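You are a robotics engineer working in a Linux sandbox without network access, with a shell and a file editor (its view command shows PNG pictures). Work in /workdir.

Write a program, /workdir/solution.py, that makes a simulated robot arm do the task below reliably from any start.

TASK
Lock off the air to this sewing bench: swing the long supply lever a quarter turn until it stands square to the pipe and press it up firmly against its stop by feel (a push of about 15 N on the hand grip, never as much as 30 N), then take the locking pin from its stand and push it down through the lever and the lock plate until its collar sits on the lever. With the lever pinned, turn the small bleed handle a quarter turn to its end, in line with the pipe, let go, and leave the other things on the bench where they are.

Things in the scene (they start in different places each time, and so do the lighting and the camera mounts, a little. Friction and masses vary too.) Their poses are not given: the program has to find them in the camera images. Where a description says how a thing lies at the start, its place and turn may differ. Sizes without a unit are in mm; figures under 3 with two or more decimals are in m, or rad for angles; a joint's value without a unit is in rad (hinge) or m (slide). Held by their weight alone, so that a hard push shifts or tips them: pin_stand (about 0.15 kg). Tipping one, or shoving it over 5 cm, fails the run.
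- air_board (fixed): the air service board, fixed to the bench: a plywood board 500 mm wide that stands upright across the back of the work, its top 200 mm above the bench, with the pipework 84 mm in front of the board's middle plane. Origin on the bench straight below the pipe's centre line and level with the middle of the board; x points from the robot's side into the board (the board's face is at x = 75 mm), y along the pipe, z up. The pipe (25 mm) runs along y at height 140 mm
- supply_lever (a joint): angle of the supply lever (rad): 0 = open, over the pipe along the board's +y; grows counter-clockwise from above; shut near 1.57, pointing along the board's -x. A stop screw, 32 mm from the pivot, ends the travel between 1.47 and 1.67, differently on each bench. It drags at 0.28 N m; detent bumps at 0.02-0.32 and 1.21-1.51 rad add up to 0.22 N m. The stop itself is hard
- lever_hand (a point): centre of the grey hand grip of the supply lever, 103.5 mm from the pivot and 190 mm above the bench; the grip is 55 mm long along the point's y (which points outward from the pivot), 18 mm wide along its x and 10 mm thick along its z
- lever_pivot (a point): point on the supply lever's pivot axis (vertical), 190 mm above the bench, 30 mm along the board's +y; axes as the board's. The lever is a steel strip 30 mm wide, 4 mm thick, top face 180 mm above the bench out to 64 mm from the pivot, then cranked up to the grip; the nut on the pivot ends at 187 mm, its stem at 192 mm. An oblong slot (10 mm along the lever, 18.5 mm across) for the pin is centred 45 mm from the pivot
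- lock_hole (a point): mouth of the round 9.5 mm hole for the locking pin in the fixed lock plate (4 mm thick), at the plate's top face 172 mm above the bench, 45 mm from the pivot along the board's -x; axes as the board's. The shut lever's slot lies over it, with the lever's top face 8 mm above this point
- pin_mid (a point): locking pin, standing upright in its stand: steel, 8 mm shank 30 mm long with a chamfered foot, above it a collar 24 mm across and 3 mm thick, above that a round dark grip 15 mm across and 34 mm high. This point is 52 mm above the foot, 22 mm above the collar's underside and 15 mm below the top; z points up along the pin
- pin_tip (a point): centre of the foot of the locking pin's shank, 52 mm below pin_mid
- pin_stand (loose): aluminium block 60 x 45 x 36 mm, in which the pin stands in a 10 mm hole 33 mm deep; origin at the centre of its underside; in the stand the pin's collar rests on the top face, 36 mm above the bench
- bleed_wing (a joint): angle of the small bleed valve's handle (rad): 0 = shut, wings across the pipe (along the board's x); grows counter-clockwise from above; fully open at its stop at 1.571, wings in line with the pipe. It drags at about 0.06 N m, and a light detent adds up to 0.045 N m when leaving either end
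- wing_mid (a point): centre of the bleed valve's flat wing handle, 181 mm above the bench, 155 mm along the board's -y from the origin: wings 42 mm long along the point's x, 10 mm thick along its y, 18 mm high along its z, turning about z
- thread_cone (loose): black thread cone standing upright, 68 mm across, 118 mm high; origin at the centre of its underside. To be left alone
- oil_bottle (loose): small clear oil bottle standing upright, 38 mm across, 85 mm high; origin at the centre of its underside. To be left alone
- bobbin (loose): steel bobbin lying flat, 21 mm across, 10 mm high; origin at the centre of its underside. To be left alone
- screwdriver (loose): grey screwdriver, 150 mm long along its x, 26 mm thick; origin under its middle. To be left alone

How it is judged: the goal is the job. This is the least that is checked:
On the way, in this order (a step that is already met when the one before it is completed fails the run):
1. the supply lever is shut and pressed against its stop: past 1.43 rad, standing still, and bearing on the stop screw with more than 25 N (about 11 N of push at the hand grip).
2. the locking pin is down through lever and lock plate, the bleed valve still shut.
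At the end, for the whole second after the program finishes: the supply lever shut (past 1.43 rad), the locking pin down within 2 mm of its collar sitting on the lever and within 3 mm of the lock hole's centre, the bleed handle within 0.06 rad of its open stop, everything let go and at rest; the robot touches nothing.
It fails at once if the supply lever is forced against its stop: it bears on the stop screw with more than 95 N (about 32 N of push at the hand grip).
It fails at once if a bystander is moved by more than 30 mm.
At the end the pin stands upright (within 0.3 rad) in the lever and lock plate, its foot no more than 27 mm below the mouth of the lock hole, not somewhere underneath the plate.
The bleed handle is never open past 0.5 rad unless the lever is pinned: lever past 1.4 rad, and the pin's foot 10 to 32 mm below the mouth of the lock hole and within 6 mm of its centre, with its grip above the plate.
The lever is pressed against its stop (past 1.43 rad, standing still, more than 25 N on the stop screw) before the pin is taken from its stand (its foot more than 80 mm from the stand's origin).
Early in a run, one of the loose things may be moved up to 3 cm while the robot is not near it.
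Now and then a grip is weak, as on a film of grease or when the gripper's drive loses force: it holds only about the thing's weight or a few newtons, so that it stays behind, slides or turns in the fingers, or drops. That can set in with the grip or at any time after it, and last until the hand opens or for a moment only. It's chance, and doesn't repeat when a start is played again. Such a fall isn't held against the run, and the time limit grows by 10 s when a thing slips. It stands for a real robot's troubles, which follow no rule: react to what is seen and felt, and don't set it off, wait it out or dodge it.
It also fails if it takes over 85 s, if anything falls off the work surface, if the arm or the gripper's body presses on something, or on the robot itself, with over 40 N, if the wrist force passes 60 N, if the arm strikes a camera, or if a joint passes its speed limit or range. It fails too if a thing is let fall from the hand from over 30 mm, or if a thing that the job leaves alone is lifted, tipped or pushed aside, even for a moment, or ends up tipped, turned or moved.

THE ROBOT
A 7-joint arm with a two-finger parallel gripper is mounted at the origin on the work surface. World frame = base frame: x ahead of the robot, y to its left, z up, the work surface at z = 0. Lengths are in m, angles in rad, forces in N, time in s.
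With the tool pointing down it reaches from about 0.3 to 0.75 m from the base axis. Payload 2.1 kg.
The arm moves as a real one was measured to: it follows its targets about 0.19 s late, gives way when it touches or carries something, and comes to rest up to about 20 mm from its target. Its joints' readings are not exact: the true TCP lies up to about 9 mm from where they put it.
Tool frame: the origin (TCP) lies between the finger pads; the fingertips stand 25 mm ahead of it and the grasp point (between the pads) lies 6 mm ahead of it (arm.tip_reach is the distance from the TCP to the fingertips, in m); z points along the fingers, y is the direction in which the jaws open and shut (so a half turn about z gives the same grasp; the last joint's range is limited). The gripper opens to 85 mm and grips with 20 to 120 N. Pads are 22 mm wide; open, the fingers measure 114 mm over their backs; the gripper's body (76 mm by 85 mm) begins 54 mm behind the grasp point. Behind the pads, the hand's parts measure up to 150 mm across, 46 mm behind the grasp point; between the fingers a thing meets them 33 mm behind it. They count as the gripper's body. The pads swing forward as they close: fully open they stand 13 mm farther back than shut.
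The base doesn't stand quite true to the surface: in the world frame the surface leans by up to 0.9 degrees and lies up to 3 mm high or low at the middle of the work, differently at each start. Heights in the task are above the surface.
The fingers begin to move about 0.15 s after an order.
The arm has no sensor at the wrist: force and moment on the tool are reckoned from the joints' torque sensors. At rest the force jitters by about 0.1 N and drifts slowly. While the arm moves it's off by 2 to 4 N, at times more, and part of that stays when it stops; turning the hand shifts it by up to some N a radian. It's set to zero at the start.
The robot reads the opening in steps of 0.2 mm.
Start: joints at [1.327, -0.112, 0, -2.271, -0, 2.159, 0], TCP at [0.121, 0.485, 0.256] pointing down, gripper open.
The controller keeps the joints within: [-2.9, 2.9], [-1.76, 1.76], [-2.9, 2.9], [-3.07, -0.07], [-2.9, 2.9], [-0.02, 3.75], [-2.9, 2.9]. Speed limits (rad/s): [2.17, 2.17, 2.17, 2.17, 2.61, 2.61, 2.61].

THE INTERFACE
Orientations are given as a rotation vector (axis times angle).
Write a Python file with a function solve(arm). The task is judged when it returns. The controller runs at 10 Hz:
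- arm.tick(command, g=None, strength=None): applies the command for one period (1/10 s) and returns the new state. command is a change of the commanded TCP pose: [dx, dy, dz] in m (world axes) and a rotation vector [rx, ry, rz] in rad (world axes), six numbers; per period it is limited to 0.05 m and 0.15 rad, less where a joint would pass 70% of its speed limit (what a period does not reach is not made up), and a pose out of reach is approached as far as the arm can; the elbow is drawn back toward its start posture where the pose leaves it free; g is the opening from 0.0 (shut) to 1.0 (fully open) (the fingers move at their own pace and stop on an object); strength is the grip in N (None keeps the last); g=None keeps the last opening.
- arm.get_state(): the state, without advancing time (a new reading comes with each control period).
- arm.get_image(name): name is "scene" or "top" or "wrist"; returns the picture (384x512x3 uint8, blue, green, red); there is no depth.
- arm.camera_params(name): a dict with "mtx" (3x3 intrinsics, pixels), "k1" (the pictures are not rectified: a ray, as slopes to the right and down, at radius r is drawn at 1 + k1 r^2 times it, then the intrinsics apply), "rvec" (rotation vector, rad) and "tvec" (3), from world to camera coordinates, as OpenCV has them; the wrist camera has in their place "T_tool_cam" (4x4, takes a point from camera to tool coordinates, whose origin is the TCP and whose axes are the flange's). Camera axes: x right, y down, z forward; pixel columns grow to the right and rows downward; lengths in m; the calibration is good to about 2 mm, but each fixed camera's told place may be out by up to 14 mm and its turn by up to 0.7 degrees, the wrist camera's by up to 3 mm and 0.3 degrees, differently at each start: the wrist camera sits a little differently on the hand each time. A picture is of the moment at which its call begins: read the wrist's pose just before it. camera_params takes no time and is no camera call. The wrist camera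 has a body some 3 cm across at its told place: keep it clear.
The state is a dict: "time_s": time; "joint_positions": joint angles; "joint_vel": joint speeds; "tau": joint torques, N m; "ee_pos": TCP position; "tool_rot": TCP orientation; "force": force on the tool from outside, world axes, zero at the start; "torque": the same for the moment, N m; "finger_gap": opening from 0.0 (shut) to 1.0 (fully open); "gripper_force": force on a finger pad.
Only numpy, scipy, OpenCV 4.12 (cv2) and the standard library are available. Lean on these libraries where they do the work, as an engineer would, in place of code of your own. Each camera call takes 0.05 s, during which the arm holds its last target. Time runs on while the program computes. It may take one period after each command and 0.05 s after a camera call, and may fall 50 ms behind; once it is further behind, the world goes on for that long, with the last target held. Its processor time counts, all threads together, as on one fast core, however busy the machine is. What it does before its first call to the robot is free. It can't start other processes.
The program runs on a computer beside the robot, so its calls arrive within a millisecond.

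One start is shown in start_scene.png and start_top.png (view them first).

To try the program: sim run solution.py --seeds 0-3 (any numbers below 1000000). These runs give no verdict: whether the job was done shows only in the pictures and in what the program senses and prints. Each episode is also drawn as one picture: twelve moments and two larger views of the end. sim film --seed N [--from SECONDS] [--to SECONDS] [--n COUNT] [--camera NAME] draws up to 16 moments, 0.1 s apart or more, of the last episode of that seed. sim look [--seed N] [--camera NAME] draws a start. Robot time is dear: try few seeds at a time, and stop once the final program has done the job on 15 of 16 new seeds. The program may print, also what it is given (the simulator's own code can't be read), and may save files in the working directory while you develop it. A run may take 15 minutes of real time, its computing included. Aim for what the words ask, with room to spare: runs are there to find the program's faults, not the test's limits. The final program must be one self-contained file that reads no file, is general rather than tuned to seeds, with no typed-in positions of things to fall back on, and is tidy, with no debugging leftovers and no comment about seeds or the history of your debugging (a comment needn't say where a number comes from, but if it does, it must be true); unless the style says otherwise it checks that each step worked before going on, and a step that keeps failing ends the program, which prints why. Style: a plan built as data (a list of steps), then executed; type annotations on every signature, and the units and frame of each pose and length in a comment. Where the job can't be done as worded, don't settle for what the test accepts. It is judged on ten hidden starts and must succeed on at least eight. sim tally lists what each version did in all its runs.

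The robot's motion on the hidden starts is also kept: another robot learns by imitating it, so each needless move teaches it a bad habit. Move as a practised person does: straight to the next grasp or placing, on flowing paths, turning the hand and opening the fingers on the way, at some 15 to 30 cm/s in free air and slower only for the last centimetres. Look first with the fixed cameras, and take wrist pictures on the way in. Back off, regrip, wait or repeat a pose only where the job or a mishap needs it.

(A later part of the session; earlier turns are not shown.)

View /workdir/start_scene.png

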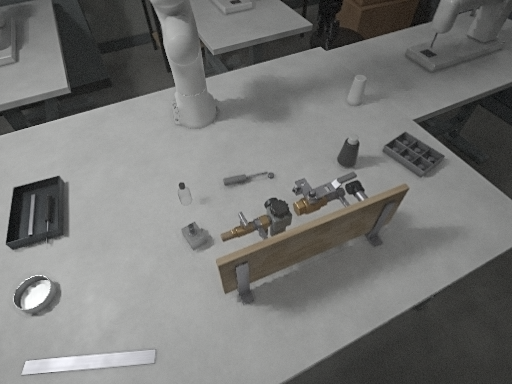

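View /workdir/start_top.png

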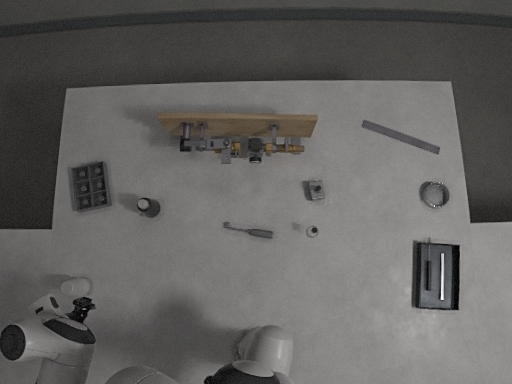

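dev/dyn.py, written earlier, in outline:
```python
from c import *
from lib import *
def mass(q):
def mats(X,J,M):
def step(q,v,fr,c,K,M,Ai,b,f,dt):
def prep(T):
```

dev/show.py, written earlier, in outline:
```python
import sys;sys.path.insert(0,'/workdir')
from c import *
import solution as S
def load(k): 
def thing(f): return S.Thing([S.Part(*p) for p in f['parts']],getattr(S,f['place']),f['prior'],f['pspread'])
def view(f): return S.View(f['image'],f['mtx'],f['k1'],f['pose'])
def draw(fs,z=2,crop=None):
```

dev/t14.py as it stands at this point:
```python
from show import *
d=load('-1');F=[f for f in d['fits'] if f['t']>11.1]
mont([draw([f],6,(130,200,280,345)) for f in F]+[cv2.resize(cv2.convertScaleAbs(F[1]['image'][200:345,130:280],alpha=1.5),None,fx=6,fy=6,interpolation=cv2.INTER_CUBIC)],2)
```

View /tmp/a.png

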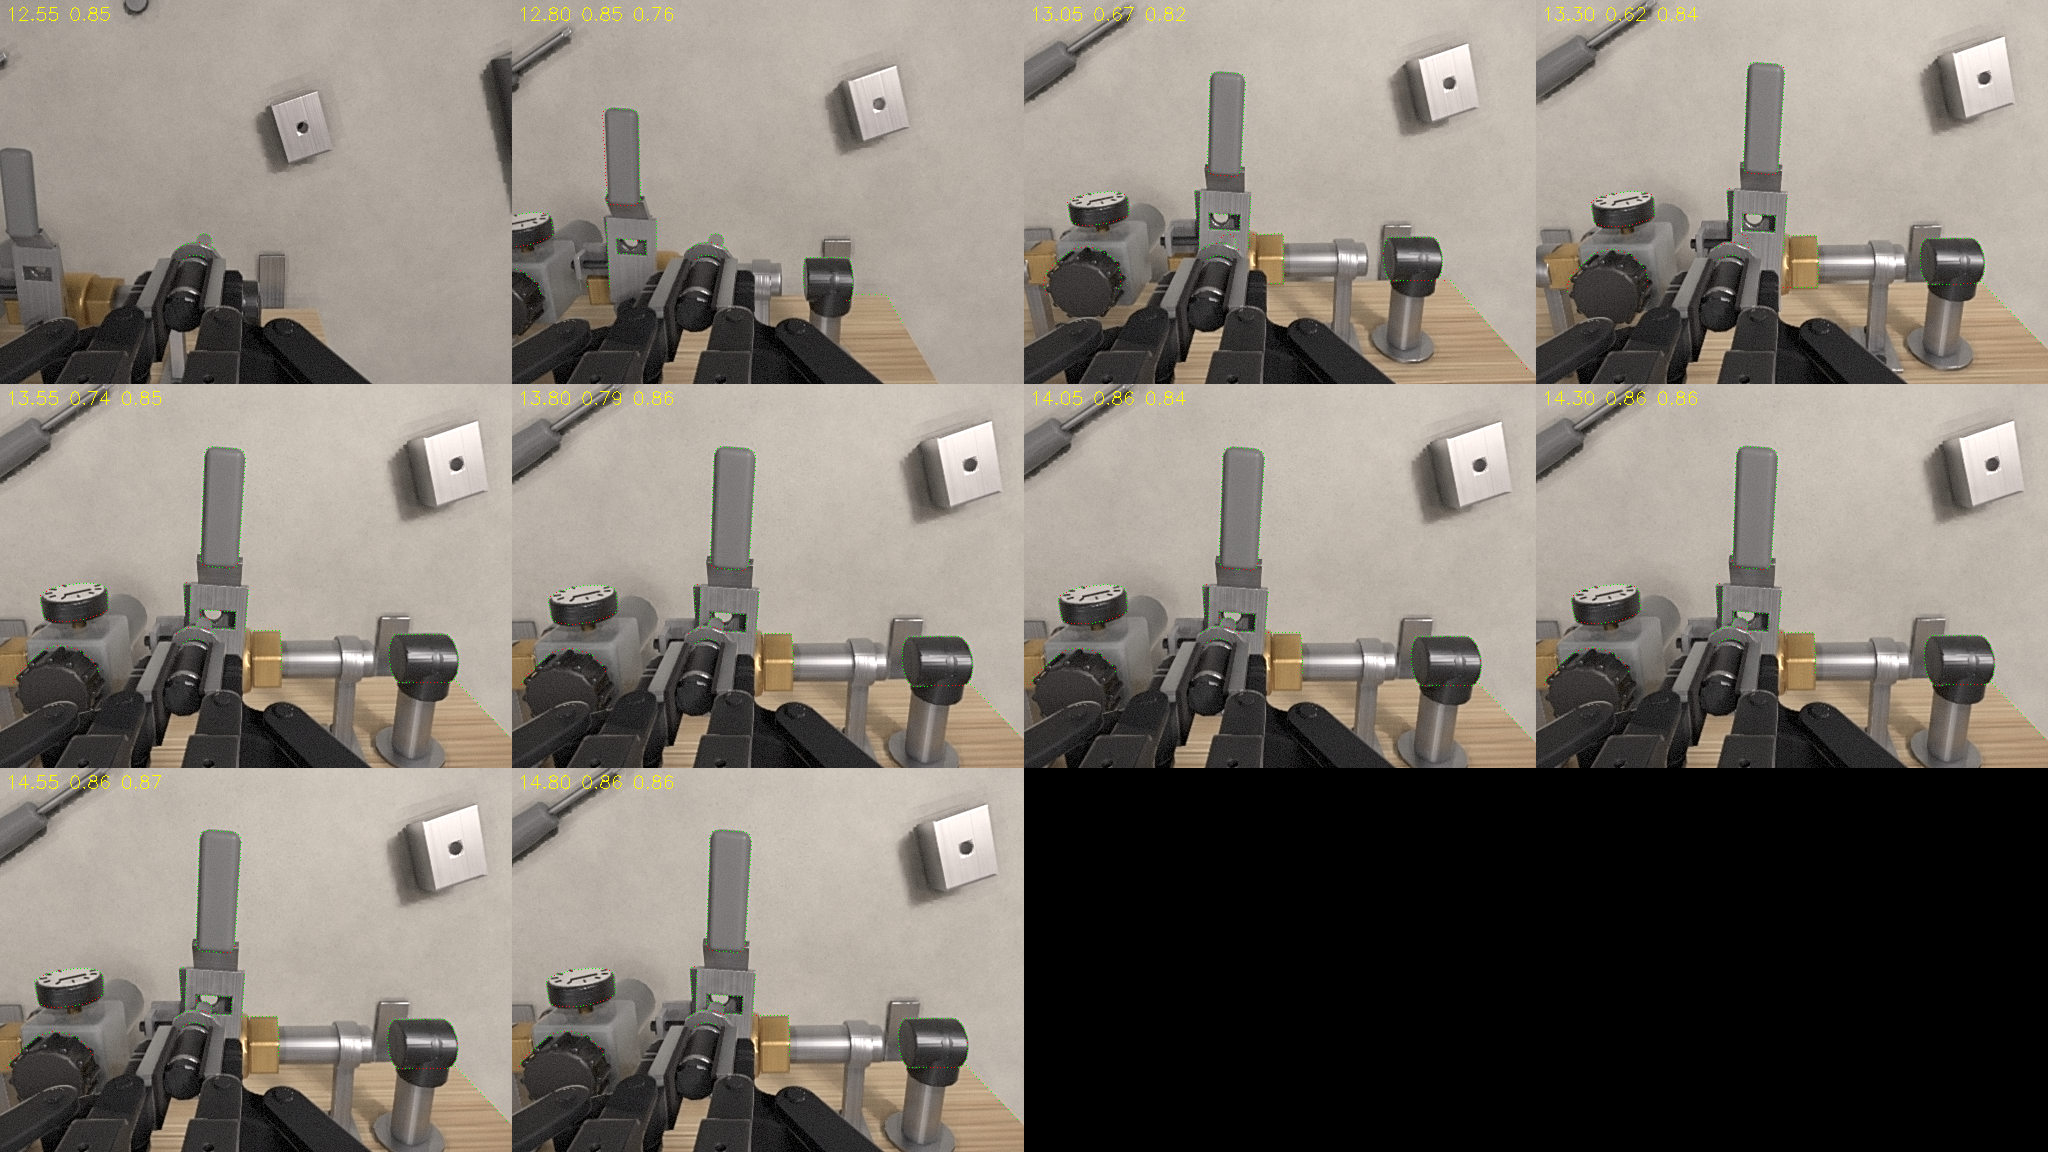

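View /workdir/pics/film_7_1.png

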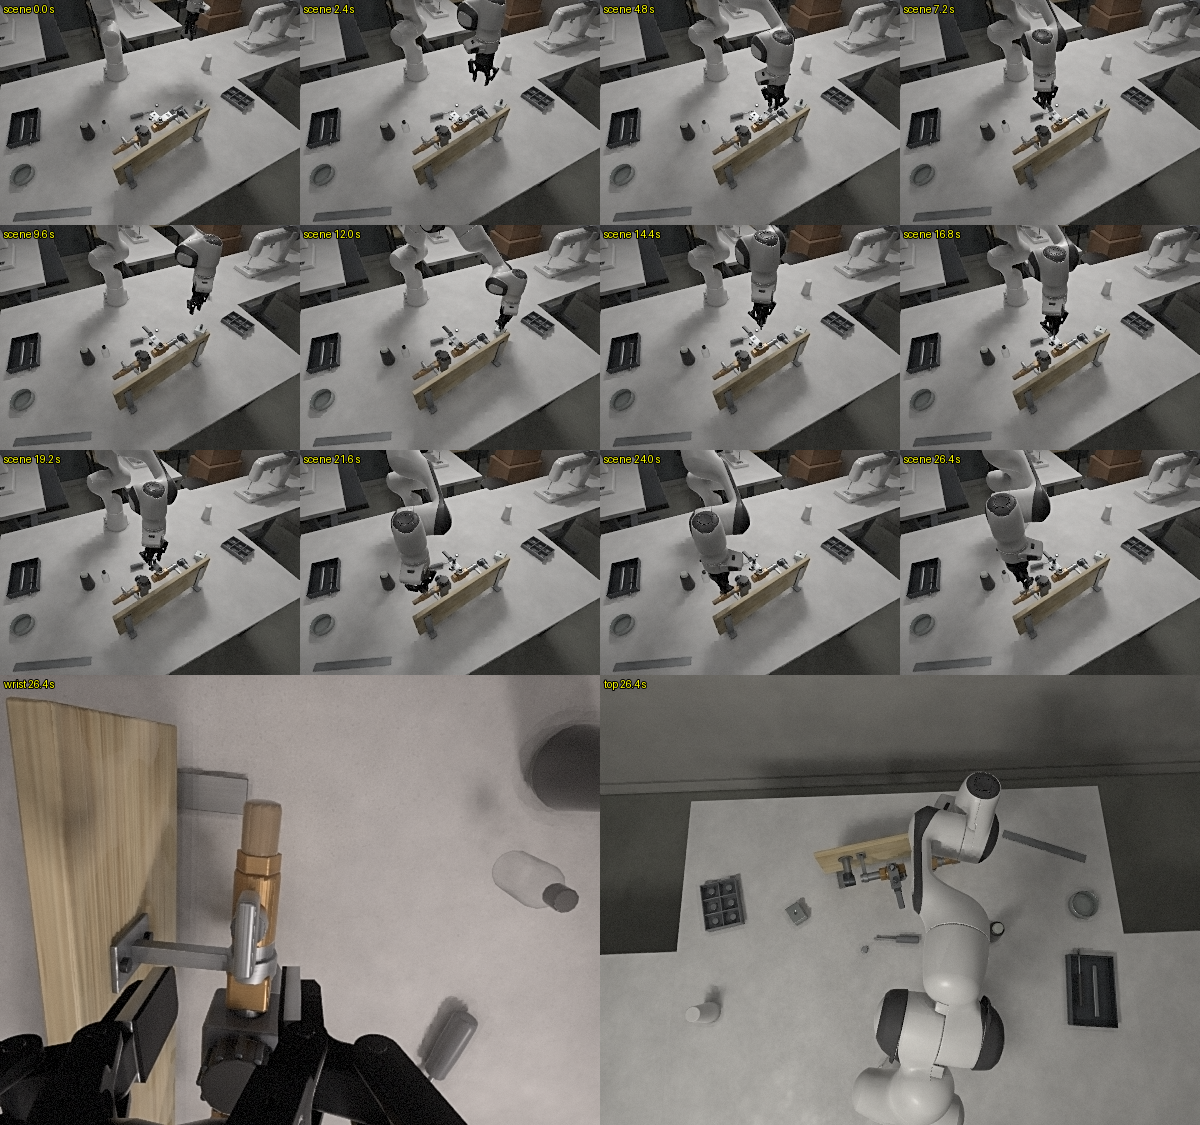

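```bash
cd /workdir/dev; cat > dyn2.py <<'E'
from dyn import *
from show import load
def seg(d,fn,stop):
    T=[(r['sent'][0],r['sent'][1],r['s']) for r in d['t'] if r['fn'] and r['fn'][0] in fn]
    return T[:stop] if stop else T
DS=[]
for k in('1126','1202'):
    d=load(k);DS+=[prep(seg(d,['shut_lever'],33)),prep(seg(d,['take_pin','insert_pin'],-12))]
SC=np.r_[200,8,20,1,.1,.03,np.ones(7)*.3,np.ones(7)*.2,np.ones(7)*2,1,np.ones(7)*.2]
X0=np.load('x.npy');x=X0.copy();x[6:13]=[.3,.74,.35,.84,.45,1.05,.34];X0=x.copy()
for it in range(10):
    Xs=np.vstack([x,x+np.diag(SC*.03)]);r=np.concatenate([simulate(Xs,D_).reshape(len(Xs),-1) for D_ in DS],1)
    Jc=(r[1:]-r[0]).T/.03;w=1/np.sqrt(1+abs(r[0]));Jw=Jc*w[:,None]
    dx=np.linalg.solve(Jw.T@Jw+np.eye(len(x))*13,-Jw.T@(r[0]*w)-3*(x-X0)/SC)
    if it in(0,9):print(it,r[0].reshape(-1,6).std(0))
    x=x+dx*SC;x[4]=max(x[4],.02)
print(x[:6],'\nf',x[6:13],'\nb',x[13:20],'\nvisc',x[20:27],x[27],'\nkq',x[28:]*KQ);np.save('x2.npy',x)
E
OMP_NUM_THREADS=1 python3 dyn2.py
cat > t14.py <<'E'
from show import *
d=load('1126');F=[f for f in d['fits'] if f['place']=='place_held_pin'];e=load('1202');G=[f for f in e['fits'] if f['place']=='place_held_pin']
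mont([draw([f],6,(130,200,260,345)) for f in (F[2],F[3],F[-1],G[2],G[3],G[-1])],3)
mont([draw([f for f in x['fits'] if f['t']>18][i:i+1],2) for x in(d,e) for i in (-4,-1)],2,'/tmp/b.png')
E
python3 t14.py
```

View /tmp/a.png

View /tmp/b.png

```text
0 [2.2014 1.5577 1.3931 1.1605 1.0883 0.5121]
9 [0.9343 1.1981 1.0171 0.8591 0.6917 0.3914]
[286.7404   8.1512  28.914    1.2645   0.0752   0.124 ] 
f [0.032  0.8979 0.4868 0.6432 0.6249 1.2436 0.3907] 
b [-0.1169  0.1446 -0.0018  0.3309 -0.0917  0.3772 -0.0352] 
visc [ 4.3294  1.4158  1.9891 -0.0252  4.5755  2.1818  0.0123] 1.483177585133162 
kq [47.5032 35.0468 55.9471 18.3312 33.9133 37.8585  9.865 ]
Traceback (most recent call last):
  File "/workdir/dev/t14.py", line 4, in <module>
    mont([draw([f for f in x['fits'] if f['t']>18][i:i+1],2) for x in(d,e) for i in (-4,-1)],2,'/tmp/b.png')
          ~~~~^^^^^^^^^^^^^^^^^^^^^^^^^^^^^^^^^^^^^^^^^^^^^^
  File "/workdir/dev/show.py", line 9, in draw
    im=cv2.resize(cv2.convertScaleAbs(fs[0]['image'],alpha=1.2),None,fx=z,fy=z,interpolation=cv2.INTER_CUBIC)
                                      ~~^^^
IndexError: list index out of range
```

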